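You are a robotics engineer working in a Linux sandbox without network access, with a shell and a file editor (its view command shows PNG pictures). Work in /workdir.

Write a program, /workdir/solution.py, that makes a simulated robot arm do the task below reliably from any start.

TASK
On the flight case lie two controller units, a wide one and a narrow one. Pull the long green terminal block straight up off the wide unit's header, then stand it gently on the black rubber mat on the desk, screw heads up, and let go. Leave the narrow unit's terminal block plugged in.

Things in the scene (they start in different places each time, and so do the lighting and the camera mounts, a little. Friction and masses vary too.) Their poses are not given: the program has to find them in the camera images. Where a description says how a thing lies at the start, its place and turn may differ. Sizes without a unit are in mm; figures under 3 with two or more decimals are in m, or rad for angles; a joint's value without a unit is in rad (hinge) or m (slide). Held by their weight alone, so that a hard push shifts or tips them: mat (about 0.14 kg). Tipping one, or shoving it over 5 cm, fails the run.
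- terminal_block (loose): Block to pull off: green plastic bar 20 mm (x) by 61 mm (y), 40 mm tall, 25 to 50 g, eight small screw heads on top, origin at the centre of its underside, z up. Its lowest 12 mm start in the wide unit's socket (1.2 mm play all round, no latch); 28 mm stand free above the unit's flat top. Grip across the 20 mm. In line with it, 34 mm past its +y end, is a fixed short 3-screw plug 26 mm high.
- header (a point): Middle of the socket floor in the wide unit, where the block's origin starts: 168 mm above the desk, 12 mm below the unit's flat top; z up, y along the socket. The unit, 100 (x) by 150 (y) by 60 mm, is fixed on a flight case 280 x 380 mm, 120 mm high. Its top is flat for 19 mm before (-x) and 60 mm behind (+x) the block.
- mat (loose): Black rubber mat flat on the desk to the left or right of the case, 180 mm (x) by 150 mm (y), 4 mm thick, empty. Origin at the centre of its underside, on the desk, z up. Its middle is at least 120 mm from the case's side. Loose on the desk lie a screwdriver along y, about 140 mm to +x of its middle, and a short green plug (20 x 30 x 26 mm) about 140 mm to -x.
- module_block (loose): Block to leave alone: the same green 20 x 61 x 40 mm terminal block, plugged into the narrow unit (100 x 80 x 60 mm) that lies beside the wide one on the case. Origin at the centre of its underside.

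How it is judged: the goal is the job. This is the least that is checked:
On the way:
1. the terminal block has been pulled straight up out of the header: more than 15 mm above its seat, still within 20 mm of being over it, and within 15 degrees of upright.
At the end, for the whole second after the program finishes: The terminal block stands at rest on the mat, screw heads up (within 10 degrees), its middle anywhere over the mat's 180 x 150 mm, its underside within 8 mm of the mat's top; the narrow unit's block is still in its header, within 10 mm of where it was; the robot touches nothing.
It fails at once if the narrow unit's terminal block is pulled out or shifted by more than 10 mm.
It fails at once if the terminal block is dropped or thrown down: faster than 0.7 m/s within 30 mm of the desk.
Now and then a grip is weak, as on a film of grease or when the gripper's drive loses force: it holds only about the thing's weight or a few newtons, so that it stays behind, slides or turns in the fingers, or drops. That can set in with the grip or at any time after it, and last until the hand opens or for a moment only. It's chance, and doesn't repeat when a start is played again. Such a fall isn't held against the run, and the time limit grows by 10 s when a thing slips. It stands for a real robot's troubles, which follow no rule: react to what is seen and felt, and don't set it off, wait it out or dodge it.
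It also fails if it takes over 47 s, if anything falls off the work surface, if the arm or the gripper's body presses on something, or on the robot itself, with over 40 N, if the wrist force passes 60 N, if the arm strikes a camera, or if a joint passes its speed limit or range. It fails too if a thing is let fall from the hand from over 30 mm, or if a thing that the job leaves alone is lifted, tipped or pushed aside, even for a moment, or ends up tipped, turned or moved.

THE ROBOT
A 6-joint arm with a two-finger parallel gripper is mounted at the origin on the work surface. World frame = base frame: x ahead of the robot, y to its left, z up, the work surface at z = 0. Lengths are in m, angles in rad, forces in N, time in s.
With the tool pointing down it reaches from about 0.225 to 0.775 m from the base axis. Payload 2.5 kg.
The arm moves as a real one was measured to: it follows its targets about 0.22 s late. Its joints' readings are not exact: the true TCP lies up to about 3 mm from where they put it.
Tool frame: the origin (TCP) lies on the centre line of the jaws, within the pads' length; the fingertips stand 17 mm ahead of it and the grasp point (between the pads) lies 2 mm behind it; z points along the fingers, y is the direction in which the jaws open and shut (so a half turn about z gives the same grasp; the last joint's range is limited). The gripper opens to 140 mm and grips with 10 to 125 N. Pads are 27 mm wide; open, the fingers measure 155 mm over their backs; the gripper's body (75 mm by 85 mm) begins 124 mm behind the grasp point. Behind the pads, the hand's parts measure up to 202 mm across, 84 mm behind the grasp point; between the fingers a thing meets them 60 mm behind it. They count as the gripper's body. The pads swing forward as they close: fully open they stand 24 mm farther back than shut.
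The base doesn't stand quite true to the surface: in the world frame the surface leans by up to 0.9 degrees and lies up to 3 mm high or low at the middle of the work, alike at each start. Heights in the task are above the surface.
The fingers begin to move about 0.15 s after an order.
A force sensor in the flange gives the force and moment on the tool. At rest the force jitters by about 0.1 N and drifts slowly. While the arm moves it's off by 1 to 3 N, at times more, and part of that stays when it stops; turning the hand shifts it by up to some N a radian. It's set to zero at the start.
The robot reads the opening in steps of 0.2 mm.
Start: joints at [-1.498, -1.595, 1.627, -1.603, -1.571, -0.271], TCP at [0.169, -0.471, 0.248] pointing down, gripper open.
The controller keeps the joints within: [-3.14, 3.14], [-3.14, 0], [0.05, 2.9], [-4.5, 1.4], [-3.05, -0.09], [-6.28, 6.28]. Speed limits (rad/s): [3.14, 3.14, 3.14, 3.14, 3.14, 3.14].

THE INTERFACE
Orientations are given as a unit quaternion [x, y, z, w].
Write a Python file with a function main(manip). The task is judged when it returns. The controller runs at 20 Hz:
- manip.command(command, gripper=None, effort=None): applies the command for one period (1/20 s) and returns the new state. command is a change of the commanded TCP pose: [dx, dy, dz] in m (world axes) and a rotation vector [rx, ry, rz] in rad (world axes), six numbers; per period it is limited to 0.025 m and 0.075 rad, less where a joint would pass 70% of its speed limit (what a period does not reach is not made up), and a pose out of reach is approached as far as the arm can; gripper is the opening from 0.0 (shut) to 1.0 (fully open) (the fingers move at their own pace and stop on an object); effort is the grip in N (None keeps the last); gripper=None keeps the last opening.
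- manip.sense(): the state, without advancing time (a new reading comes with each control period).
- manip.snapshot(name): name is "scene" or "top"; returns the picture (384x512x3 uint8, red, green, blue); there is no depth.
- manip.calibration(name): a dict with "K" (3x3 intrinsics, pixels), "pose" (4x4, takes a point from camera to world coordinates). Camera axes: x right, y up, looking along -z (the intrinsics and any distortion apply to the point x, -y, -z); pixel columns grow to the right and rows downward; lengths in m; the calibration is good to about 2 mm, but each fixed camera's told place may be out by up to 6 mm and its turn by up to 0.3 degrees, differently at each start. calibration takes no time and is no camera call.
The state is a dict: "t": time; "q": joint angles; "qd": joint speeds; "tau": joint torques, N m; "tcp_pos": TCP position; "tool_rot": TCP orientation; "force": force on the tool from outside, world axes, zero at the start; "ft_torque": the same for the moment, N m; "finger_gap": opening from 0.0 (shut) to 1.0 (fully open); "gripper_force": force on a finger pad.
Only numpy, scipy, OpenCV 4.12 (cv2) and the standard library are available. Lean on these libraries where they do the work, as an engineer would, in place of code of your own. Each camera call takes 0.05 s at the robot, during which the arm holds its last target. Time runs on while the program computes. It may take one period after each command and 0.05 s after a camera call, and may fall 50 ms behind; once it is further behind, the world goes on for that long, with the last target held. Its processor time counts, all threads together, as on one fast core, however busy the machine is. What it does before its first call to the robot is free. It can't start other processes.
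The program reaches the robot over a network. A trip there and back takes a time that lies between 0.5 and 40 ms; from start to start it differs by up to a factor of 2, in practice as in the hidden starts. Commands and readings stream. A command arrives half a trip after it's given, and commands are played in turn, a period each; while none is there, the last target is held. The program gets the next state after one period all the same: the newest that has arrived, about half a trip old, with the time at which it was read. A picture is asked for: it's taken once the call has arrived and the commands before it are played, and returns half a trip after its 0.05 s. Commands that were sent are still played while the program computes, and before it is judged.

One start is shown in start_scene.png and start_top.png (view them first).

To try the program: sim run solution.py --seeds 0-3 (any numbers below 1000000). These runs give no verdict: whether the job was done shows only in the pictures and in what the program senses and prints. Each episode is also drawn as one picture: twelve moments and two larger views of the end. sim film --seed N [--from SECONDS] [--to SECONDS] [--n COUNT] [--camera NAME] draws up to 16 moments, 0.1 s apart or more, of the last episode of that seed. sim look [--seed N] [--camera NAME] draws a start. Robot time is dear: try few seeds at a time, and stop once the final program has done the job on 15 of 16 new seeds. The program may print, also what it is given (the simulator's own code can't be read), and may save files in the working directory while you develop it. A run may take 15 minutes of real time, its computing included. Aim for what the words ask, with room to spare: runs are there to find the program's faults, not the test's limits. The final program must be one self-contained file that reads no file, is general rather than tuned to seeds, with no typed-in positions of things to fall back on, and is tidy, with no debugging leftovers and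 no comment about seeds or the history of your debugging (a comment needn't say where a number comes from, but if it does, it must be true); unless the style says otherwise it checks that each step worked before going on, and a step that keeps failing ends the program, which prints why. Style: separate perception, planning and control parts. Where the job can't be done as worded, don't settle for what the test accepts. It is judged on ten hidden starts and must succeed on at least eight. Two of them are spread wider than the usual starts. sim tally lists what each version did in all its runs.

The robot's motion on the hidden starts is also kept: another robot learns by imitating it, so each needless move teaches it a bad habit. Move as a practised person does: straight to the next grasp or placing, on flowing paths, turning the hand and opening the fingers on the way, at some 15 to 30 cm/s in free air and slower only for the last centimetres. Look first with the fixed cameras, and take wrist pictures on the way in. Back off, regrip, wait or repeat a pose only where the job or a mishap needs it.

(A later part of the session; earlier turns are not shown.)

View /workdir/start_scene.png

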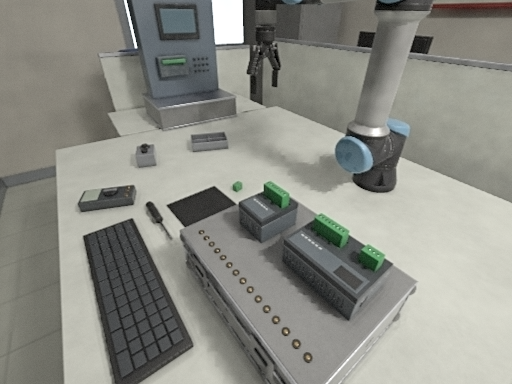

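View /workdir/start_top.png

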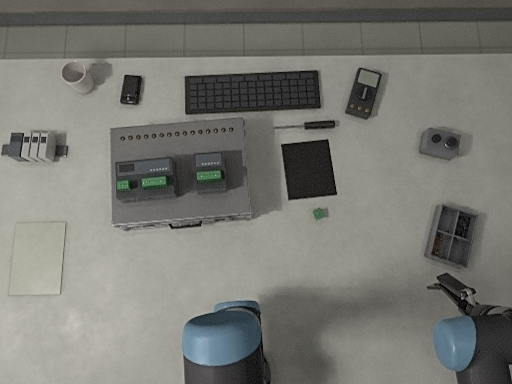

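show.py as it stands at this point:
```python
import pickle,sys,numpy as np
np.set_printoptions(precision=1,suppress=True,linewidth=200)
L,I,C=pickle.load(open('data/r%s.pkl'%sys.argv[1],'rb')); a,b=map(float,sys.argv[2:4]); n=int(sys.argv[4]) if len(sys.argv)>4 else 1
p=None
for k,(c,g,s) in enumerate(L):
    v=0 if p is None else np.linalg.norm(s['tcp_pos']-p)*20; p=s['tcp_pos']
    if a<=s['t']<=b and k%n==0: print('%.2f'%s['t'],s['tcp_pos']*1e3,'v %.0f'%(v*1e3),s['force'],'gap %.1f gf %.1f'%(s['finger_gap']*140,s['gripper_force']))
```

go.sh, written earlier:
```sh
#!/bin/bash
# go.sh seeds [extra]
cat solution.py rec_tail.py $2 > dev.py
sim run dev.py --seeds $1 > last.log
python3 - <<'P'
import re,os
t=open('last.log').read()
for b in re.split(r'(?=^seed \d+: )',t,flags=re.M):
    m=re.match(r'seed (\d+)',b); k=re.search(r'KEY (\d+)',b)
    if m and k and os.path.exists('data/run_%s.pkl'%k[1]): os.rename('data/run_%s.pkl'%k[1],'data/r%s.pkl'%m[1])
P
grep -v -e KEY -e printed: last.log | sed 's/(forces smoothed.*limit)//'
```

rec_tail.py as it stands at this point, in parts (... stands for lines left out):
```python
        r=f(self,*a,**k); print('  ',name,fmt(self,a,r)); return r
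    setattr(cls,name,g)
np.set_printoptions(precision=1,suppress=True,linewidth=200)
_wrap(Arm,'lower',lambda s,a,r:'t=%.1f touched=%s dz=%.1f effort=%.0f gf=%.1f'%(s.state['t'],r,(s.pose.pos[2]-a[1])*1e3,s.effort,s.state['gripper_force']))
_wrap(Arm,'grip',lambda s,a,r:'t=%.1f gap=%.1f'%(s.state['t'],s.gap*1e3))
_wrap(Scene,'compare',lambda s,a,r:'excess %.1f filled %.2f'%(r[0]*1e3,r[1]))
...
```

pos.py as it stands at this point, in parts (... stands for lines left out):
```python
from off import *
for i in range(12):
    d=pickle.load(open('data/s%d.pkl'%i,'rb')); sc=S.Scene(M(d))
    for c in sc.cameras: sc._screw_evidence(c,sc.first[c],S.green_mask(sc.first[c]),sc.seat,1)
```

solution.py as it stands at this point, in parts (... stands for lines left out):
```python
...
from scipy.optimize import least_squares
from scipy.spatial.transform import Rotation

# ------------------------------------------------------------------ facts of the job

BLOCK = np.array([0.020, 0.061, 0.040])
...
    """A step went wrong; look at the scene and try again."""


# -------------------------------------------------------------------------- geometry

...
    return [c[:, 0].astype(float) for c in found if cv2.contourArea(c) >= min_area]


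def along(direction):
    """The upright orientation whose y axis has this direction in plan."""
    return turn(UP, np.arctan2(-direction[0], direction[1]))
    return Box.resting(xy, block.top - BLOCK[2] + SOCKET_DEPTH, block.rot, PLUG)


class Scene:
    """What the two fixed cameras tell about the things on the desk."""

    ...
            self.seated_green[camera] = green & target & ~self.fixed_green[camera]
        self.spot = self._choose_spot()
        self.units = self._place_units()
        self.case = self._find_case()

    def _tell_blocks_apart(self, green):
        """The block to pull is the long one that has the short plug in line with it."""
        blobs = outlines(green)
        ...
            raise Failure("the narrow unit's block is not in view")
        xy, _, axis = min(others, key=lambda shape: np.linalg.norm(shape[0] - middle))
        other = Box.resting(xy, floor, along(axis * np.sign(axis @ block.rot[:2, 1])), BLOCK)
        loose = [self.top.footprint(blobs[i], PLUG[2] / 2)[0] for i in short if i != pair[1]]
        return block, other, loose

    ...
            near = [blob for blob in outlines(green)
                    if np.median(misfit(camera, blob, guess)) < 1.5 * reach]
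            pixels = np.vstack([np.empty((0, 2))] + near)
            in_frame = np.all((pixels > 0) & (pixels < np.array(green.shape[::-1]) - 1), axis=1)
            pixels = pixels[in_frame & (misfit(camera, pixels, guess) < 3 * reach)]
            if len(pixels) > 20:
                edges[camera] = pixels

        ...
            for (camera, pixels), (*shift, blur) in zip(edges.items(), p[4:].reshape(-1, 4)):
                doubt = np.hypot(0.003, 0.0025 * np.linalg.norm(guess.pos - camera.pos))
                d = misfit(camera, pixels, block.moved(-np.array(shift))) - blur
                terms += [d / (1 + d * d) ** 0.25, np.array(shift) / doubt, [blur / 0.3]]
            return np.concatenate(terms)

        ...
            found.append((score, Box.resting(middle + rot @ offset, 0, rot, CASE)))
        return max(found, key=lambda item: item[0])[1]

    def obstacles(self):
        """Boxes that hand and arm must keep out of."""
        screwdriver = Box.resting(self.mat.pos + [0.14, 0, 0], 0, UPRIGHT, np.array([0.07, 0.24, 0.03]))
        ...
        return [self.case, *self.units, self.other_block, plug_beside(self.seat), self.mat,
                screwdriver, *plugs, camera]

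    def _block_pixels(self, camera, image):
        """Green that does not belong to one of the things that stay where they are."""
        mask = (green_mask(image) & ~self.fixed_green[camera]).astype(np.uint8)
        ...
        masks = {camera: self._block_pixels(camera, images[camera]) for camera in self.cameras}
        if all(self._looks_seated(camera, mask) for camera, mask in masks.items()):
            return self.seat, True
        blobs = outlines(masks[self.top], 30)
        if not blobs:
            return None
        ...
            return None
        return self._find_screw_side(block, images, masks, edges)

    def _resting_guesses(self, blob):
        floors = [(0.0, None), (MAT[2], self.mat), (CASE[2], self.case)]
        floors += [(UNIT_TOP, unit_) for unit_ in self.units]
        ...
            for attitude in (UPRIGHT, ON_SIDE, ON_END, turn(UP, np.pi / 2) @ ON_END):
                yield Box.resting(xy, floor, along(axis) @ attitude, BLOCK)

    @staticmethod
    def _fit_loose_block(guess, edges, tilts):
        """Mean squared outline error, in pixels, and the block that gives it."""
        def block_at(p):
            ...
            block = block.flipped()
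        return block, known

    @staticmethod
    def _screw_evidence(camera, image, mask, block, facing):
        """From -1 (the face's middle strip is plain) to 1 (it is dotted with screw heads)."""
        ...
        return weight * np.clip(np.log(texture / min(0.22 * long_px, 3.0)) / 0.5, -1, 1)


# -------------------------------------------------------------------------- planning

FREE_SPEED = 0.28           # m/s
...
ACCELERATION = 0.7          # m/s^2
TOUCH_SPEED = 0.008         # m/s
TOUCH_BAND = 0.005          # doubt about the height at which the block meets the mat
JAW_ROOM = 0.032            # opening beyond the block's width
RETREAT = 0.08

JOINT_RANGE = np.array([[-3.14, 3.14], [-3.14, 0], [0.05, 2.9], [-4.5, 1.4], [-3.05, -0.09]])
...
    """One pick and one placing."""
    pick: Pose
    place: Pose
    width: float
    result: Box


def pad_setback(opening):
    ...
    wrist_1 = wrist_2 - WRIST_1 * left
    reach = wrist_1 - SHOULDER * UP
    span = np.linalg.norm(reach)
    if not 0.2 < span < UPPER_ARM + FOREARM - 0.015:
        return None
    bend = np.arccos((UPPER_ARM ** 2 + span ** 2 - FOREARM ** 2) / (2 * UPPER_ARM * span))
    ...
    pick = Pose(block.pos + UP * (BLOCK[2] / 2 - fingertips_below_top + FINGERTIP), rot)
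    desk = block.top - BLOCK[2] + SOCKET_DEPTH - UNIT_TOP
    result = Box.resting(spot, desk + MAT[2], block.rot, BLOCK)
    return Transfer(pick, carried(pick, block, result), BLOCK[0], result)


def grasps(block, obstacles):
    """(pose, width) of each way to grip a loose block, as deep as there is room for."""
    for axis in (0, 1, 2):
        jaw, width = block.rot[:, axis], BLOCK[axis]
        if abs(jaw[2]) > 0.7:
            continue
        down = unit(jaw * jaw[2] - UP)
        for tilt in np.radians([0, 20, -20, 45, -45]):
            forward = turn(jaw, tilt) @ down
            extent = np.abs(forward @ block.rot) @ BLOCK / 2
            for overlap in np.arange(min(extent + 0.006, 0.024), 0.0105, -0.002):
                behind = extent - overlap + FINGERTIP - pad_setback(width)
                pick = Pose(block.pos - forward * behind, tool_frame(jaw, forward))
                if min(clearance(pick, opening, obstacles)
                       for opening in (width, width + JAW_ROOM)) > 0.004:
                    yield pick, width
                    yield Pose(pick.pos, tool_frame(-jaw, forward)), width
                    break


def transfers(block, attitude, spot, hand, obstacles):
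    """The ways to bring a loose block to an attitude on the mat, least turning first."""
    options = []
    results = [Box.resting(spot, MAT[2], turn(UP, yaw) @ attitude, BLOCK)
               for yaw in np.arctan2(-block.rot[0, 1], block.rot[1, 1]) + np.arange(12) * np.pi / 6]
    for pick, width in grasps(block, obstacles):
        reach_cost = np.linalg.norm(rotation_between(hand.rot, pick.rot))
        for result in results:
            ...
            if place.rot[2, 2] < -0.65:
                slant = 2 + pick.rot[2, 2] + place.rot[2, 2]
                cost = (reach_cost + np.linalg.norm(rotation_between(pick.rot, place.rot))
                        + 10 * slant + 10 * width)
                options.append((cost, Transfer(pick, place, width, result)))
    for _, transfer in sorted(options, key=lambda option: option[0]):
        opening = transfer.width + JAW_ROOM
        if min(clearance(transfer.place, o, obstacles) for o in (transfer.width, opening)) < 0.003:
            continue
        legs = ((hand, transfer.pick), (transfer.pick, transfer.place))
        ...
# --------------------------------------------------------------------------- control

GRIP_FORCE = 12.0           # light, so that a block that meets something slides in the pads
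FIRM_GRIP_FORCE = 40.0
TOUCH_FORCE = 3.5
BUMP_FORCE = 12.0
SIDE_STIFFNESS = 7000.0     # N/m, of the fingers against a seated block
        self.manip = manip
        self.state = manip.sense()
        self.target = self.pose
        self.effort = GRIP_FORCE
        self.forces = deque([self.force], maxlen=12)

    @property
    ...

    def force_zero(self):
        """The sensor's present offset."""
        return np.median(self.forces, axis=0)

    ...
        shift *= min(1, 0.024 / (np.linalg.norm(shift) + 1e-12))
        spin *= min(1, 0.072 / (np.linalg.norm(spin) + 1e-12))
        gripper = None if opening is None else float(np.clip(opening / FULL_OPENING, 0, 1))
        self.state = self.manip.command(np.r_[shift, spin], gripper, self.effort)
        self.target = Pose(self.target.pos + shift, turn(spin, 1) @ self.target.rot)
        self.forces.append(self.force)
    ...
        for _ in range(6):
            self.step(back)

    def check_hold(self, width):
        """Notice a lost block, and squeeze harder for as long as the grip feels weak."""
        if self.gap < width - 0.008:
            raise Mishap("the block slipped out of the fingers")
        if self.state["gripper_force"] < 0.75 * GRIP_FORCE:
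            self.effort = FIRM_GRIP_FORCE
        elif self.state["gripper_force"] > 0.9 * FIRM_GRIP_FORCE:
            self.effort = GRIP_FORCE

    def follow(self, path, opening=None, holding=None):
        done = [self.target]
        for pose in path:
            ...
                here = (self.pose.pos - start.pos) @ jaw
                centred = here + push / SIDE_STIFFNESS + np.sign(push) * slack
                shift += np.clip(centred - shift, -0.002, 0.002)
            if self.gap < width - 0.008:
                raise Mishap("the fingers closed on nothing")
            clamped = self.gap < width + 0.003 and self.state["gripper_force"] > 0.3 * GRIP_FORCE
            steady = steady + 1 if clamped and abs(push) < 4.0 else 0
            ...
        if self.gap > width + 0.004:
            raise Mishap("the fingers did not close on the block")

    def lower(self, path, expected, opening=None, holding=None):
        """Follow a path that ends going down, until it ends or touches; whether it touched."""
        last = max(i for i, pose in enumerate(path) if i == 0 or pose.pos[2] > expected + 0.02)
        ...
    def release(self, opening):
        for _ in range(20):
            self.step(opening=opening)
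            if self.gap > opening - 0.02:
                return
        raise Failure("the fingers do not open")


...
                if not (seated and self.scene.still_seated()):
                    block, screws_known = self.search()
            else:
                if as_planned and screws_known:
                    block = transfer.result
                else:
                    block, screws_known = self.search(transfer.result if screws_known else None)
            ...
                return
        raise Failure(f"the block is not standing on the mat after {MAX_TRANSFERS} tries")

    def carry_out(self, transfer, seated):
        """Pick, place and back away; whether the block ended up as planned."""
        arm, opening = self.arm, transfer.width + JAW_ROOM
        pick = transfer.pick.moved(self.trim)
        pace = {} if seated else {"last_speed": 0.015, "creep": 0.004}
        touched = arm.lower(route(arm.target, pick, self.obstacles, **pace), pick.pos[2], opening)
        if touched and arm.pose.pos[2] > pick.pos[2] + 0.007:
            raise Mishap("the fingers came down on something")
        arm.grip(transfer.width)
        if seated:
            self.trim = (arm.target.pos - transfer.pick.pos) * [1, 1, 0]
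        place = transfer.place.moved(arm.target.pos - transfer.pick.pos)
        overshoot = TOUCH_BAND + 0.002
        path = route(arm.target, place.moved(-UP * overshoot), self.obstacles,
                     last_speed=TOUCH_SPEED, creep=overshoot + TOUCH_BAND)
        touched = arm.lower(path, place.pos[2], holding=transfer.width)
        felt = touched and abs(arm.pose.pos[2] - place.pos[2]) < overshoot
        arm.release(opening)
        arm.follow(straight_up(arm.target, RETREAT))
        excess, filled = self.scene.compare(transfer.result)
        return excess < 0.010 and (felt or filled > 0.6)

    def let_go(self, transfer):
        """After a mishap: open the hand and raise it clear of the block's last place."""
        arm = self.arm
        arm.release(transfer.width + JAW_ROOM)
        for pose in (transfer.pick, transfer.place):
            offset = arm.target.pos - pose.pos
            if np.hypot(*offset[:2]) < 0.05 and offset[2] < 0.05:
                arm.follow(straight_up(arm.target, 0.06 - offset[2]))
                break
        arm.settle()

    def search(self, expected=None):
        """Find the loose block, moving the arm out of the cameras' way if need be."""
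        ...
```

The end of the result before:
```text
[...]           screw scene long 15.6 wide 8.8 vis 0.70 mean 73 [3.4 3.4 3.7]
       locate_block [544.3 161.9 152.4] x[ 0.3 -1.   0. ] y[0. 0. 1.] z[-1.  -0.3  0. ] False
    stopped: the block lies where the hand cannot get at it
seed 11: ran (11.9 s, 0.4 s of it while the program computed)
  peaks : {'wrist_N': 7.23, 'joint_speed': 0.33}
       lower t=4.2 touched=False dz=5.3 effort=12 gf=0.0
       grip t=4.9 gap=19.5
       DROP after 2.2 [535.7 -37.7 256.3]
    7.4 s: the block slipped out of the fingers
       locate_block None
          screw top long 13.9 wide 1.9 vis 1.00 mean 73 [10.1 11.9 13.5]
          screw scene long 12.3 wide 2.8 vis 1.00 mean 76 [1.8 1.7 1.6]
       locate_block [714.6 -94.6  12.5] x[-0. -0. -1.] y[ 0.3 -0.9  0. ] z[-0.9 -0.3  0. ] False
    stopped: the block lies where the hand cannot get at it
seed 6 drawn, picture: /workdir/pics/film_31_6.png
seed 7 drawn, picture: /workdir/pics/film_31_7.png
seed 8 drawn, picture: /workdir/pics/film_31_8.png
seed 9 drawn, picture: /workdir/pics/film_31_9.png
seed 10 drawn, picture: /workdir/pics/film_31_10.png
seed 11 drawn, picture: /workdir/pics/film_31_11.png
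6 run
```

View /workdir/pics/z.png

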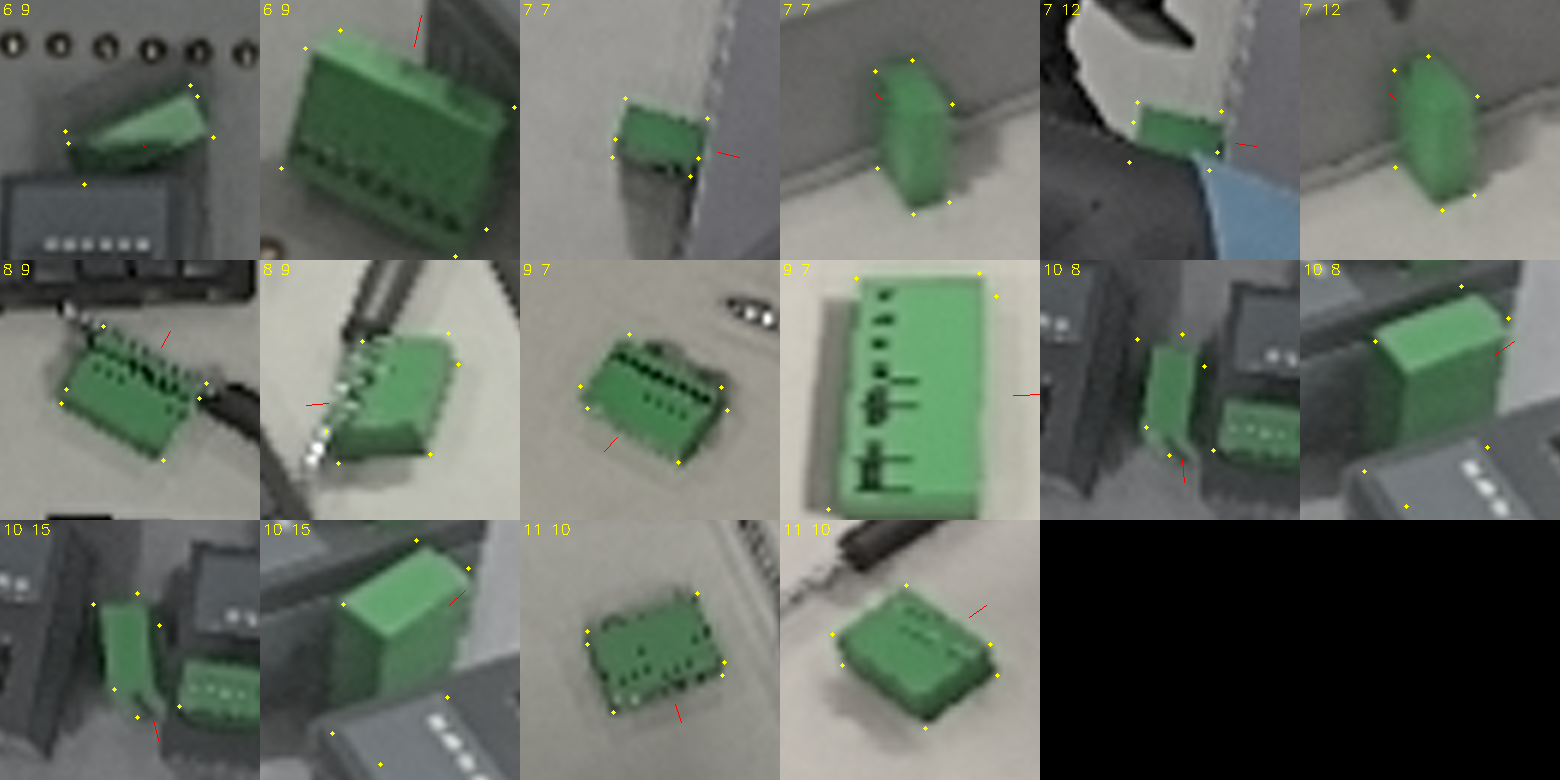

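```bash
cd /workdir; python3 show.py 7 10.2 11.3 1; echo; python3 show.py 10 11.7 12.7 1
cat > faces.py <<'E'
def _main(m):
    j=Job(m); a=j.arm; tr=plan_pull(j.scene.seat,j.scene.spot,a.target)
    a.lower(route(a.target,tr.pick,j.obstacles),tr.pick.pos[2],.052); a.grip(.02)
    p=np.array([.6,.25,.33]); cam=j.scene.side; d=cam.pos-p; yaw=np.arctan2(d[1],d[0])
    R0=turn(UP,yaw)@j.scene.seat.rot.T@tr.pick.rot; ims=[]
    a.follow(route(a.target,Pose(p,R0),j.obstacles)); a.settle()
    for k in range(3):
        ims.append(m.snapshot('scene'))
        if k==2: break
        for i in range(26): a.step(Pose(p,turn(UP,np.pi/2/26)@a.target.rot))
        for i in range(8): a.step()
    c=cam.project(p-UP*.02).astype(int)
    cv2.imwrite('/workdir/pics/z.png',np.hstack([cv2.resize(im[c[1]-50:c[1]+50,c[0]-50:c[0]+50],None,fx=5,fy=5,interpolation=cv2.INTER_CUBIC) for im in ims])[...,::-1])
E
./go.sh 0-0 faces.py
```

View /workdir/pics/z.png

```text
10.24 [447.2 -67.8  58.3] v 3 [ 0.6 -0.4 -0.2] gap 47.1 gf 0.0
10.29 [447.2 -67.8  58.2] v 2 [ 0.4 -0.  -0.3] gap 42.2 gf 0.0
10.34 [447.2 -67.8  58.1] v 1 [ 0.3 -0.4 -0.1] gap 37.2 gf 0.0
10.39 [447.3 -67.8  58.1] v 1 [ 0.3 -0.5 -0.1] gap 32.2 gf 0.0
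10.44 [447.3 -67.8  58.1] v 0 [ 0.2 -0.4 -0.3] gap 27.1 gf 0.0
10.49 [447.3 -67.8  58.1] v 0 [ 0.4 -0.3 -0.4] gap 22.2 gf 0.0
10.54 [447.3 -67.8  58.1] v 2 [ 0.2 -0.6  0.5] gap 19.4 gf 13.5
10.59 [447.3 -67.8  58.1] v 0 [ 0.4 -0.1  0.5] gap 19.4 gf 13.5
10.64 [447.3 -67.8  58.1] v 0 [ 0.4 -0.4  0.5] gap 19.4 gf 13.5
10.69 [447.3 -67.8  58.1] v 0 [ 0.3 -0.3  0.5] gap 19.4 gf 13.5
10.74 [447.2 -67.8  58.2] v 3 [ 0.3 -0.3 -1.2] gap 19.4 gf 13.4
10.79 [447.1 -67.8  58.9] v 13 [ 0.3 -0.6 -0.9] gap 19.8 gf 5.1
10.84 [447.1 -67.8  60.3] v 29 [-0.1 -0.3 -0.6] gap 20.0 gf 1.3
10.89 [447.1 -67.8  62.5] v 44 [ 0.2 -0.1 -1. ] gap 20.0 gf 1.0
10.94 [447.2 -67.8  65.5] v 61 [ 0.7 -0.6 -1.2] gap 20.0 gf 1.0
10.99 [447.2 -67.8  69.5] v 79 [ 1.1 -0.2 -1.5] gap 20.0 gf 0.9
11.04 [447.2 -67.8  74.4] v 99 [ 0.1 -0.1 -1.4] gap 20.0 gf 0.8
11.09 [447.3 -67.6  80.5] v 122 [ 0.7 -0.9 -2.1] gap 20.0 gf 0.4
11.14 [447.5 -67.2  87.9] v 148 [ 0.2 -0.6 -2.5] gap 15.0 gf 0.0
11.19 [447.8 -66.3  96.6] v 176 [-0.1 -0.4 -1.1] gap 0.9 gf 0.0
11.24 [448.3 -64.5 106.5] v 202 [ 0.2 -1.4 -0.6] gap 0.0 gf 0.0
11.29 [449.1 -62.  116.6] v 208 [ 0.  -1.2  0.8] gap 0.0 gf 0.0

11.72 [542.8 171.1 178.5] v 4 [ 0.1 -0.3 -0. ] gap 71.9 gf 0.0
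11.77 [542.8 171.1 178.4] v 3 [ 0.3 -0.4 -0.1] gap 67.1 gf 0.0
11.82 [542.8 171.1 178.3] v 2 [ 0.2 -0.1 -0.2] gap 62.2 gf 0.0
11.87 [542.8 171.1 178.3] v 1 [ 0.2 -0.3 -0.1] gap 57.2 gf 0.0
11.92 [542.8 171.1 178.2] v 1 [-0.1 -0.1  0. ] gap 52.2 gf 0.0
11.97 [542.8 171.1 178.2] v 0 [-0.  -0.3 -0. ] gap 47.1 gf 0.0
12.02 [542.8 171.1 178.2] v 1 [-0.2  0.3  2.4] gap 42.3 gf 5.8
12.07 [542.8 171.1 178.3] v 2 [ 0.1 -0.1  1.5] gap 41.7 gf 11.9
12.12 [542.8 171.1 178.3] v 0 [ 0.1 -0.1  1.8] gap 41.7 gf 12.0
12.17 [542.8 171.1 178.3] v 0 [ 0.1 -0.3  1.8] gap 41.7 gf 12.0
12.22 [542.7 171.1 178.4] v 2 [ 0.4 -0.8 -0.7] gap 39.2 gf 14.4
12.27 [542.7 171.1 179. ] v 12 [ 0.3 -0.8 -1.1] gap 39.7 gf 6.3
12.32 [542.7 171.1 180.4] v 29 [-0.1 -1.2 -1.6] gap 39.8 gf 3.8
12.37 [542.7 171.1 182.7] v 45 [ 0.7 -0.5 -0.7] gap 39.8 gf 3.5
12.42 [542.7 171.1 185.8] v 62 [ 0.2 -0.8 -0.9] gap 39.8 gf 3.3
12.47 [542.7 171.1 189.8] v 80 [-1.  -0.2 -1.7] gap 39.8 gf 3.0
12.52 [542.8 171.  194.8] v 101 [-0.3 -0.4 -1.4] gap 39.8 gf 2.2
12.57 [542.8 170.6 201.1] v 125 [-1.   0.2 -1.4] gap 37.2 gf 0.0
12.62 [542.8 169.4 208.4] v 149 [ 0.   0.  -1.4] gap 17.0 gf 0.0
12.67 [542.7 167.  216.6] v 171 [ 1.   0.5 -1.9] gap 1.2 gf 0.0
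seed 0: ran (11.17 s, 0.06 s of it while the program computed)
  peaks : {'wrist_N': 1.77, 'joint_speed': 0.38}
       lower t=3.5 touched=False dz=5.2 effort=12 gf=0.0
       grip t=4.1 gap=19.4
seed 0 drawn, picture: /workdir/pics/film_32_0.png
1 run
```

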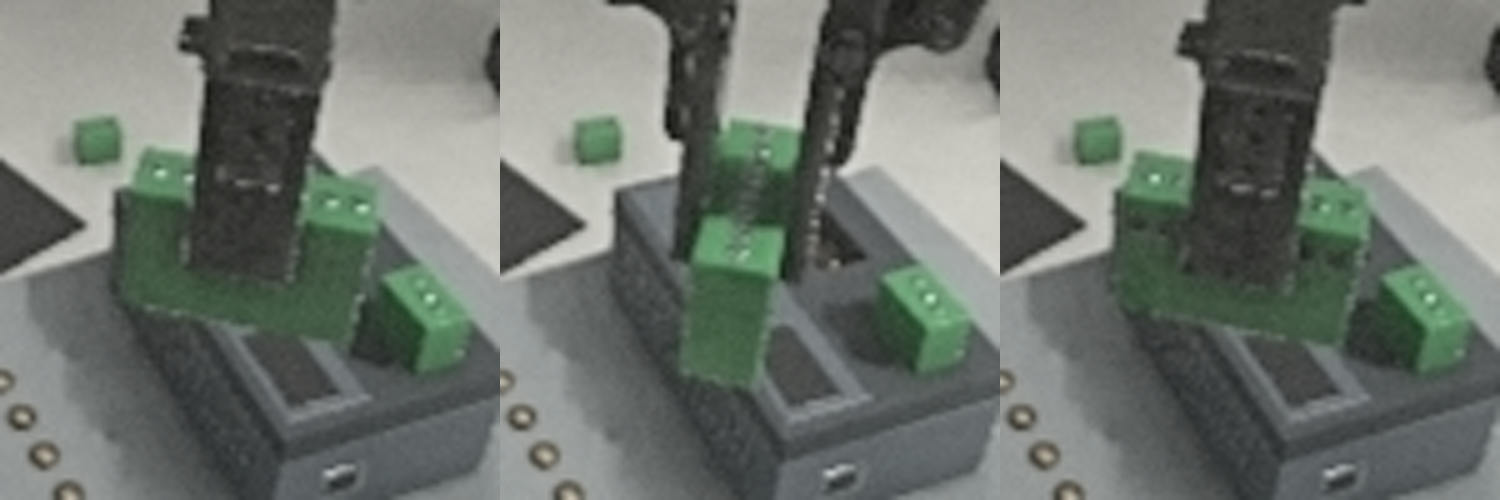

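```bash
cd /workdir; python3 - <<'E'
t=open('solution.py').read()
def rep(a,b):
    global t
    assert t.count(a)==1,a
    t=t.replace(a,b)
def between(a,b,new):
    global t
    i=t.index(a); j=t.index(b,i); t=t[:i]+new+t[j:]
# control
rep("        self.effort = GRIP_FORCE\n        self.forces","        self.forces")
rep("gripper, self.effort)","gripper, GRIP_FORCE)")
rep("FIRM_GRIP_FORCE = 40.0\n","")
between("    def check_hold(","    def follow(",'''    def check_hold(self, width):
        if self.gap < width - 0.008:
            raise Mishap("the block is not between the fingers")

''')
rep("""            if self.gap < width - 0.008:
                raise Mishap("the fingers closed on nothing")
""","""            self.check_hold(width)
""")
rep("        self.effort = GRIP_FORCE\n","")
rep("""    def lower(""",'''    def lift_off(self, path):
        """Begin a path with the block; what is left of it, or None if the grip gave way."""
        start = self.target
        for i, pose in enumerate(path):
            self.step(pose)
            if self.pose.pos[2] > start.pos[2] + 0.005:
                return path[i + 1:]
            if self.state["gripper_force"] < 0.7 * GRIP_FORCE:
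                break
        for _ in range(6):
            self.step(start)
        return None

    def lower(''')
between("    def carry_out(","    def let_go(",'''    def carry_out(self, transfer, seated):
        """Pick, place and back away; whether the block ended up as planned."""
        arm, pick = self.arm, transfer.pick.moved(self.trim)
        pace = {} if seated else {"last_speed": 0.015, "creep": 0.004}
        path = route(arm.target, pick, self.obstacles, **pace)
        if arm.lower(path, pick.pos[2], transfer.opening) and arm.pose.pos[2] > pick.pos[2] + 0.007:
            raise Mishap("the fingers came down on something")
        place, path = self.pick_up(transfer, seated)
        touched = arm.lower(path, place.pos[2], holding=transfer.width)
        felt = touched and abs(arm.pose.pos[2] - place.pos[2]) < OVERSHOOT
        arm.release(transfer.opening)
        arm.follow(straight_up(arm.target, RETREAT))
        excess, filled = self.scene.compare(transfer.result)
        return excess < 0.010 and (felt or filled > 0.6)

    def pick_up(self, transfer, seated):
        """Grip and start to lift; the pose at which to let go, and the path that leads there."""
        arm = self.arm
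        for _ in range(3):
            arm.grip(transfer.width)
            offset = arm.target.pos - transfer.pick.pos
            if seated:
                self.trim = offset * [1, 1, 0]
            place = transfer.place.moved(offset)
            path = arm.lift_off(route(arm.target, place.moved(-UP * OVERSHOOT), self.obstacles,
                                      last_speed=TOUCH_SPEED, creep=OVERSHOOT + TOUCH_BAND))
            if path:
                return place, path
            print(f"{arm.state['t']:.1f} s: the grip gave way; gripping again")
            arm.release(transfer.opening)
        raise Mishap("the grip keeps giving way")

''')
rep("arm.release(transfer.width + JAW_ROOM)","arm.release(transfer.opening)")
rep("""            if self.gap > opening - 0.02:
                return
""","""            if self.gap > opening - 0.01:
                return
""")
rep("""                if as_planned and screws_known:
                    block""","""                last = seated or transfer.result.rot[2, 2] < 0.9
                if as_planned and screws_known and last:
                    block""".replace("last","trusted"))
rep("""JAW_ROOM = 0.032            # opening beyond the block's width
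""","""OVERSHOOT = TOUCH_BAND + 0.002
JAW_ROOM = 0.032            # opening beyond the block's width
TIGHT_JAW_ROOM = 0.016
""")
# planning
rep("""    width: float
    result""","""    width: float
    opening: float
    result""")
rep("result), BLOCK[0], result)","result), BLOCK[0], BLOCK[0] + JAW_ROOM, result)")
between("def grasps(","def transfers(",'''def grasps(block, obstacles):
    """(pose, width, opening) of each way to grip a loose block, as deep as there is room for."""
    for axis in (0, 1, 2):
        jaw, width = block.rot[:, axis], BLOCK[axis]
        if abs(jaw[2]) > 0.7:
            continue
        down = unit(jaw * jaw[2] - UP)
        for tilt in np.radians([0, 20, -20, 45, -45]):
            rot = tool_frame(jaw, turn(jaw, tilt) @ down)
            extent = np.abs(rot[:, 2] @ block.rot) @ BLOCK / 2
            overlaps = np.arange(min(extent + 0.006, 0.024), 0.0095, -0.002)
            for room, overlap in itertools.product((JAW_ROOM, TIGHT_JAW_ROOM), overlaps):
                behind = extent - overlap + FINGERTIP - pad_setback(width)
                pick = Pose(block.pos - rot[:, 2] * behind, rot)
                if all(clearance(pick, opening, obstacles) > room / 8
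                       for opening in (width + room, width)):
                    yield pick, width, width + room
                    yield Pose(pick.pos, rot * [-1, -1, 1]), width, width + room
                    break


''')
rep("for pick, width in grasps","for pick, width, opening in grasps")
rep("+ 10 * slant + 10 * width)","+ 10 * slant + 10 * width - 100 * (opening - width))")
rep("Transfer(pick, place, width, result)","Transfer(pick, place, width, opening, result)")
rep("opening = transfer.width + JAW_ROOM\n        if min","opening = transfer.opening\n        if min")
rep("FOREARM - 0.015","FOREARM - 0.012")
# perception
rep("""        self.case = self._find_case()
""","""        self.case = self._find_case()
        self.clutter = self._find_clutter()
""")
between("    def obstacles(self):","    def _block_pixels",'''    def _find_clutter(self):
        """Low boxes around the dark and the green things that lie on the desk."""
        grey = self.first[self.top].mean(axis=2)
        dark = grey < 0.42 * np.median(grey)
        for box in (self.case, self.mat, *self.units):
            dark &= ~grow(self.top.mask(box, dark.shape), 3)
        dark = cv2.morphologyEx(dark.astype(np.uint8), cv2.MORPH_OPEN, np.ones((4, 4), np.uint8))
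        shapes = [self.top.footprint(blob, 0.02) for blob in outlines(dark, 40)
                  if within_frame(blob, dark.shape).all()]
        return [Box.resting(xy, 0, along(axis), np.r_[sides + 0.004, 0.03])
                for xy, sides, axis in shapes + self.loose_green]

    def obstacles(self):
        """Boxes that hand and arm must keep out of."""
        camera = Box(self.side.pos, UPRIGHT, np.full(3, 0.14))
        near = [box for box in self.clutter if box.distance_in_plan(self.mat.pos) < 0.35]
        return [self.case, *self.units, self.other_block, plug_beside(self.seat), self.mat,
                camera, *near]

''')
rep("PLUG[2] / 2)[0] for i","PLUG[2] / 2) for i")
rep("""            in_frame = np.all((pixels > 0) & (pixels < np.array(green.shape[::-1]) - 1), axis=1)
            pixels = pixels[in_frame & (misfit(camera, pixels, guess) < 3 * reach)]
""","""            pixels = pixels[within_frame(pixels, green.shape)
                            & (misfit(camera, pixels, guess) < 3 * reach)]
""")
rep("def along(direction):",'''def within_frame(pixels, shape):
    return np.all((pixels > 0) & (pixels < np.array(shape[::-1]) - 1), axis=1)


def convex_outline(blobs, shape):
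    hull = cv2.convexHull(np.vstack(blobs).astype(np.int32))
    return outlines(cv2.fillConvexPoly(np.zeros(shape, np.uint8), hull, 1), 0)[0]


def soften(d):
    """Residuals whose squares grow only linearly when large."""
    return d / (1 + d * d) ** 0.25


def along(direction):''')
rep("terms += [d / (1 + d * d) ** 0.25,","terms += [soften(d),")
between("        blobs = outlines(masks[self.top], 30)","    def _resting_guesses",'''        seen = self._block_outlines(masks)
        edges = {}
        for camera, outline in seen.items():
            columns, rows = outline.astype(int).T
            free = outline[~grow(self.fixed_green[camera], 1)[rows, columns]
                           & within_frame(outline, masks[camera].shape)]
            if len(free) > 12:
                edges[camera] = free[::max(1, len(free) // 50)]
        if self.top not in edges:
            return None
        error, block = self._best_fit(self._resting_guesses(seen[self.top]), edges, tilts=False)
        if len(edges) == 2 and error > 0.3:
            leans = [replace(block, rot=turn(axis, angle) @ block.rot) for axis in block.rot.T
                     if abs(axis[2]) < 0.5 for angle in (-0.5, 0.5)]
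            lean_error, leaning = self._best_fit(leans, edges, tilts=True)
            if lean_error < 0.5 * error:
                error, block = lean_error, leaning
        expected = self.top.mask(block, masks[self.top].shape) & ~self.fixed_green[self.top]
        if error > 1.5 or (masks[self.top] & expected).sum() < 0.7 * expected.sum():
            return None
        return self._find_screw_side(block, images, masks, edges)

    def _block_outlines(self, masks):
        """Convex outline of the largest new green thing from the top, and of it from the side."""
        blobs = outlines(masks[self.top])
        if not blobs:
            return {}
        middle = blobs[0].mean(axis=0)
        ray = self.side.project(np.vstack([self.top.back_project(middle, z)
                                           for z in np.linspace(0, 0.22, 60)]))
        seen = {}
        for camera, track in ((self.top, middle[None]), (self.side, ray)):
            pieces = [blob for blob in outlines(masks[camera])
                      if np.linalg.norm(blob[:, None] - track, axis=2).min() < 16]
            pieces = [blob for blob in pieces
                      if np.linalg.norm(blob[:, None] - pieces[0], axis=2).min() < 6]
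            if pieces:
                seen[camera] = convex_outline(pieces, masks[camera].shape)
        return seen

''')
between("    @staticmethod\n    def _fit_loose_block","# ------------------------------------------------------------------"+"-------- planning",'''    def _best_fit(self, guesses, edges, tilts):
        return min((self._fit_loose_block(guess, edges, tilts) for guess in guesses),
                   key=lambda fit: fit[0])

    def _fit_loose_block(self, guess, edges, tilts):
        """Mean squared outline error, in pixels, and the block that gives it."""
        def block_at(p):
            spin = Rotation.from_rotvec([*p[6:], p[5]] if tilts else UP * p[5])
            return Box(guess.pos + p[:3], spin.as_matrix() @ guess.rot, BLOCK)

        def residuals(p):
            block = block_at(p)
            slack = {self.top: 0.0, self.side: p[3:5]}      # the views never agree exactly
            d = [camera.outside(pixels + slack[camera], block) for camera, pixels in edges.items()]
            bleed = 0.5                                     # colour spreads past the true edge
            return np.r_[soften(np.concatenate(d) - bleed), p[3:5],
                         p[2] / (0.01 if tilts else 0.001)]

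        scale = [0.003] * 3 + [1.0] * 2 + [0.1] * (3 if tilts else 1)
        fit = least_squares(residuals, np.zeros(len(scale)), x_scale=scale, ftol=1e-3, max_nfev=15)
        return np.mean(fit.fun ** 2), block_at(fit.x)

    def _find_screw_side(self, block, images, masks, edges):
        """The block with its z axis towards the screw heads, and whether that is certain.

        The top face has a row of screw heads, and one long side has a row of wire holes
        close to the top face. The other faces are plain.
        """
        evidence = 0.0
        for camera in edges:
            aligned = self._fit_loose_block(block, {camera: edges[camera]}, tilts=False)[1]
            side, _, end = np.sign((camera.pos - aligned.pos) @ aligned.rot)

            def dotted(middle, across):
                return row_of_dots(camera, images[camera], masks[camera], aligned, middle, across)

            evidence += end * dotted([0, 0, end * BLOCK[2] / 2], [1, 0, 0])
            upper, lower = (dotted([side * BLOCK[0] / 2, 0, z], [0, 0, 1]) for z in (0.011, -0.011))
            if upper * lower < 0:
                evidence += (upper - lower) / 2
        known = abs(evidence) > 0.4
        if (evidence if abs(evidence) > 0.1 else block.rot[2, 2]) < 0:
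            block = block.flipped()
        return block, known


''')
rep("class Scene:",'''def row_of_dots(camera, image, mask, block, middle, across):
    """From -1 (a strip along the block is plain) over 0 (cannot tell) to 1 (it is dotted)."""
    local = (np.array(middle) + np.multiply.outer([[-0.0015], [0], [0.0015]], across)
             + np.outer(np.linspace(-0.022, 0.022, 45), [0, 1, 0]))
    pixels = camera.project(block.pos + local @ block.rot.T).astype(np.float32)
    lengthwise, crosswise = pixels[1, -1] - pixels[1, 0], pixels[2, 22] - pixels[0, 22]
    length = np.linalg.norm(lengthwise)
    breadth = abs(np.linalg.det([lengthwise, crosswise])) / length * BLOCK[0] / 0.003
    visible = cv2.remap(grow(mask, 1).astype(np.float32), pixels, None, cv2.INTER_LINEAR).mean()
    strips = cv2.remap(image.mean(axis=2), pixels, None, cv2.INTER_CUBIC)
    ripple = np.median(np.abs(strips - gaussian_filter1d(strips, 3.0, axis=1)), axis=1).max()
    print('      dots', camera.name, np.array(middle)*1e3, 'long %.1f wide %.1f vis %.2f mean %.0f rip %.2f' % (length, breadth, visible, strips.mean(), ripple))
    if visible < 0.9 or length < 10 or breadth < 3.5:
        return 0.0
    return min(1.0, (breadth - 2.5) / 4) * np.clip(np.log(ripple / 1.5 + 1e-6) / 0.5, -1, 1)


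class Scene:''')
open('solution.py','w').write(t)
r=open('rec_tail.py').read().replace(" effort=%.0f","").replace("s.effort,","")
open('rec_tail.py','w').write(r)
E
sed -i 's/sc._screw_evidence(c,sc.first\[c\],S.green_mask(sc.first\[c\]),sc.seat,1)/S.row_of_dots(c,sc.first[c],S.green_mask(sc.first[c]),sc.seat,[0,0,.02],[1,0,0])/' pos.py; python3 pos.py; python3 looks.py 2 3 6 7 8 9 10 11
```

View /workdir/pics/z.png

```text
      dots top [ 0.  0. 20.] long 17.6 wide 8.0 vis 1.00 mean 106 rip 15.26
      dots scene [ 0.  0. 20.] long 16.6 wide 7.6 vis 1.00 mean 128 rip 8.80
      dots top [ 0.  0. 20.] long 17.0 wide 7.6 vis 1.00 mean 92 rip 7.72
      dots scene [ 0.  0. 20.] long 12.9 wide 5.2 vis 1.00 mean 123 rip 4.64
      dots top [ 0.  0. 20.] long 17.2 wide 7.6 vis 1.00 mean 103 rip 14.61
      dots scene [ 0.  0. 20.] long 27.3 wide 9.6 vis 1.00 mean 121 rip 15.83
      dots top [ 0.  0. 20.] long 17.4 wide 7.9 vis 1.00 mean 91 rip 8.09
      dots scene [ 0.  0. 20.] long 8.4 wide 4.3 vis 1.00 mean 106 rip 1.56
      dots top [ 0.  0. 20.] long 17.0 wide 7.7 vis 1.00 mean 74 rip 5.69
      dots scene [ 0.  0. 20.] long 18.5 wide 7.1 vis 1.00 mean 127 rip 8.49
      dots top [ 0.  0. 20.] long 17.4 wide 7.9 vis 1.00 mean 86 rip 14.75
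      dots scene [ 0.  0. 20.] long 6.7 wide 4.0 vis 1.00 mean 97 rip 1.29
      dots top [ 0.  0. 20.] long 17.3 wide 7.7 vis 1.00 mean 88 rip 12.52
      dots scene [ 0.  0. 20.] long 35.1 wide 11.0 vis 1.00 mean 200 rip 29.07
      dots top [ 0.  0. 20.] long 18.0 wide 7.9 vis 1.00 mean 87 rip 15.17
      dots scene [ 0.  0. 20.] long 5.6 wide 4.3 vis 1.00 mean 90 rip 0.26
      dots top [ 0.  0. 20.] long 17.3 wide 7.5 vis 1.00 mean 92 rip 9.58
      dots scene [ 0.  0. 20.] long 19.7 wide 7.5 vis 0.68 mean 211 rip 6.92
      dots top [ 0.  0. 20.] long 17.0 wide 7.6 vis 1.00 mean 93 rip 10.39
      dots scene [ 0.  0. 20.] long 8.4 wide 4.6 vis 1.00 mean 135 rip 2.57
      dots top [ 0.  0. 20.] long 17.0 wide 7.6 vis 1.00 mean 86 rip 4.14
      dots scene [ 0.  0. 20.] long 24.6 wide 10.0 vis 1.00 mean 133 rip 11.01
      dots top [ 0.  0. 20.] long 16.7 wide 7.5 vis 1.00 mean 89 rip 17.55
      dots scene [ 0.  0. 20.] long 35.9 wide 11.3 vis 1.00 mean 150 rip 24.13
      dots top [  0.   0. -20.] long 14.4 wide 0.0 vis 1.00 mean 50 rip 0.96
      dots top [-10.   0.  11.] long 14.5 wide 6.7 vis 1.00 mean 46 rip 0.78
      dots top [-10.   0. -11.] long 14.5 wide 6.7 vis 1.00 mean 43 rip 0.74
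2 7.1 (array([467.  ,  -6.2 ,  10.06]), array([ 0.13, -0.99,  0.  ]), np.False_)
      dots top [ 0.  0. 20.] long 14.6 wide 6.5 vis 1.00 mean 67 rip 0.91
      dots top [-10.   0.  11.] long 14.5 wide 1.5 vis 1.00 mean 67 rip 3.49
      dots top [-10.   0. -11.] long 14.3 wide 1.5 vis 1.00 mean 52 rip 2.09
      dots scene [ 0.  0. 20.] long 10.4 wide 5.1 vis 1.00 mean 92 rip 0.39
      dots scene [-10.   0.  11.] long 10.4 wide 3.7 vis 1.00 mean 73 rip 0.76
      dots scene [-10.   0. -11.] long 10.4 wide 3.5 vis 1.00 mean 50 rip 2.42
2 16.1 (array([ 551.14, -176.13,   24.03]), array([-0., -0., -1.]), np.True_)
3 3.8 None
3 5.6 (array([ 405.92, -230.49,  188.06]), array([0., 0., 1.]), True)
3 13.8 None
      dots top [ 0.  0. 20.] long 14.9 wide 6.8 vis 1.00 mean 114 rip 4.68
      dots top [10.  0. 11.] long 14.8 wide 0.8 vis 1.00 mean 94 rip 1.32
      dots top [ 10.   0. -11.] long 14.6 wide 0.8 vis 1.00 mean 42 rip 2.62
      dots scene [ 0.  0. 20.] long 24.6 wide 8.0 vis 1.00 mean 121 rip 9.78
      dots scene [-10.   0.  11.] long 24.6 wide 5.5 vis 1.00 mean 81 rip 4.63
      dots scene [-10.   0. -11.] long 24.1 wide 5.2 vis 1.00 mean 75 rip 0.94
3 16.2 (array([456.22, 293.21,  24.49]), array([0., 0., 1.]), np.True_)
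6 6.7 None
      dots top [ 0.  0. 20.] long 16.5 wide 7.4 vis 1.00 mean 81 rip 1.50
      dots top [-10.   0.  11.] long 16.4 wide 1.2 vis 1.00 mean 85 rip 1.49
      dots top [-10.   0. -11.] long 16.1 wide 1.2 vis 1.00 mean 54 rip 0.96
      dots scene [ 0.  0. 20.] long 23.4 wide 5.2 vis 1.00 mean 100 rip 1.99
      dots scene [-10.   0.  11.] long 23.8 wide 10.4 vis 1.00 mean 63 rip 0.70
      dots scene [-10.   0. -11.] long 23.7 wide 10.2 vis 1.00 mean 48 rip 6.10
6 8.7 (array([626.29, 187.72, 142.58]), array([ 0.42,  0.25, -0.87]), np.True_)
7 5.4 None
      dots top [ 0.  0. 20.] long 2.4 wide 0.4 vis 1.00 mean 71 rip 0.31
      dots top [-10.   0.  11.] long 2.3 wide 6.9 vis 1.00 mean 57 rip 0.77
      dots top [-10.   0. -11.] long 2.3 wide 6.8 vis 1.00 mean 87 rip 0.15
      dots scene [  0.   0. -20.] long 11.8 wide 5.9 vis 1.00 mean 90 rip 0.63
      dots scene [10.  0. 11.] long 11.7 wide 3.3 vis 1.00 mean 79 rip 1.12
      dots scene [ 10.   0. -11.] long 11.8 wide 3.5 vis 1.00 mean 99 rip 0.55
7 7.3 (array([443.57, -76.76,  30.61]), array([-0.1, -1. ,  0. ]), np.True_)
      dots top [ 0.  0. 20.] long 2.4 wide 0.1 vis 1.00 mean 150 rip 0.22
      dots top [10.  0. 11.] long 2.3 wide 6.9 vis 1.00 mean 61 rip 0.48
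      dots top [ 10.   0. -11.] long 2.3 wide 6.8 vis 0.86 mean 90 rip 1.09
      dots scene [ 0.  0. 20.] long 11.8 wide 5.4 vis 1.00 mean 91 rip 0.61
      dots scene [-10.   0.  11.] long 11.8 wide 4.2 vis 1.00 mean 100 rip 0.43
      dots scene [-10.   0. -11.] long 11.7 wide 4.0 vis 1.00 mean 85 rip 1.10
7 11.7 (array([444.88, -74.71,  30.64]), array([ 0.02, -1.  , -0.  ]), np.True_)
      dots top [  0.   0. -20.] long 1.2 wide 0.4 vis 1.00 mean 53 rip 0.17
      dots top [10.  0. 11.] long 1.1 wide 6.4 vis 0.79 mean 25 rip 0.06
      dots top [ 10.   0. -11.] long 1.0 wide 6.6 vis 1.00 mean 75 rip 0.29
      dots scene [  0.   0. -20.] long 11.9 wide 2.0 vis 1.00 mean 121 rip 2.58
      dots scene [-10.   0.  11.] long 11.7 wide 7.5 vis 1.00 mean 108 rip 1.78
      dots scene [-10.   0. -11.] long 11.9 wide 7.9 vis 1.00 mean 106 rip 1.48
8 6.2 (array([ 778.45, -174.93,   32.73]), array([-0.92,  0.07, -0.38]), np.False_)
      dots top [  0.   0. -20.] long 14.0 wide 2.4 vis 1.00 mean 69 rip 1.27
      dots top [-10.   0.  11.] long 14.1 wide 6.1 vis 1.00 mean 49 rip 12.07
      dots top [-10.   0. -11.] long 14.1 wide 6.1 vis 1.00 mean 89 rip 0.34
      dots scene [  0.   0. -20.] long 11.1 wide 3.2 vis 1.00 mean 113 rip 1.54
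      dots scene [-10.   0.  11.] long 11.4 wide 6.8 vis 1.00 mean 98 rip 10.22
      dots scene [-10.   0. -11.] long 11.1 wide 6.8 vis 1.00 mean 116 rip 0.38
8 8.6 (array([ 774.81, -201.65,   10.41]), array([ 0.87, -0.48,  0.  ]), np.True_)
9 5.4 None
      dots top [  0.   0. -20.] long 12.9 wide 2.8 vis 1.00 mean 96 rip 2.16
      dots top [-10.   0.  11.] long 12.8 wide 5.7 vis 1.00 mean 71 rip 10.95
      dots top [-10.   0. -11.] long 12.9 wide 5.8 vis 1.00 mean 90 rip 1.54
      dots scene [  0.   0. -20.] long 28.1 wide 3.6 vis 1.00 mean 138 rip 1.18
      dots scene [-10.   0.  11.] long 28.1 wide 10.4 vis 1.00 mean 101 rip 18.29
      dots scene [-10.   0. -11.] long 28.3 wide 10.7 vis 1.00 mean 130 rip 0.52
9 7.5 (array([714.02, 229.18,  13.46]), array([ 0.77, -0.58, -0.27]), np.True_)
10 6.2 None
      dots top [ 0.  0. 20.] long 4.4 wide 6.1 vis 1.00 mean 92 rip 0.41
      dots top [10.  0. 11.] long 4.4 wide 4.0 vis 1.00 mean 50 rip 0.65
      dots top [ 10.   0. -11.] long 4.6 wide 3.8 vis 1.00 mean 75 rip 0.92
      dots scene [  0.   0. -20.] long 15.5 wide 7.0 vis 0.99 mean 57 rip 1.84
      dots scene [-10.   0.  11.] long 15.6 wide 6.8 vis 0.99 mean 86 rip 1.34
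      dots scene [-10.   0. -11.] long 15.6 wide 7.2 vis 0.87 mean 85 rip 1.01
10 8.2 (array([542.59, 162.92, 150.99]), array([ 1.  ,  0.07, -0.  ]), np.True_)
10 13.1 None
      dots top [ 0.  0. 20.] long 4.3 wide 6.7 vis 1.00 mean 74 rip 0.84
      dots top [10.  0. 11.] long 4.4 wide 2.9 vis 1.00 mean 47 rip 0.78
      dots top [ 10.   0. -11.] long 4.6 wide 2.7 vis 1.00 mean 63 rip 0.88
      dots scene [  0.   0. -20.] long 15.6 wide 8.4 vis 0.87 mean 69 rip 1.01
      dots scene [-10.   0.  11.] long 15.6 wide 5.2 vis 0.99 mean 96 rip 0.96
      dots scene [-10.   0. -11.] long 15.6 wide 5.6 vis 0.79 mean 97 rip 1.33
10 15.3 (array([543.05, 162.87, 150.92]), array([-0.97, -0.25,  0.  ]), np.False_)
11 8.0 None
      dots top [ 0.  0. 20.] long 13.9 wide 1.9 vis 1.00 mean 72 rip 8.87
      dots top [-10.   0.  11.] long 14.0 wide 6.2 vis 1.00 mean 83 rip 4.99
      dots top [-10.   0. -11.] long 13.9 wide 6.1 vis 1.00 mean 90 rip 0.44
      dots scene [  0.   0. -20.] long 12.3 wide 3.0 vis 1.00 mean 82 rip 1.42
      dots scene [-10.   0.  11.] long 12.1 wide 6.9 vis 1.00 mean 98 rip 2.57
      dots scene [-10.   0. -11.] long 12.2 wide 7.2 vis 1.00 mean 104 rip 0.43
11 10.1 (array([715.37, -94.72,  10.29]), array([-0.94, -0.33,  0.  ]), np.True_)
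```

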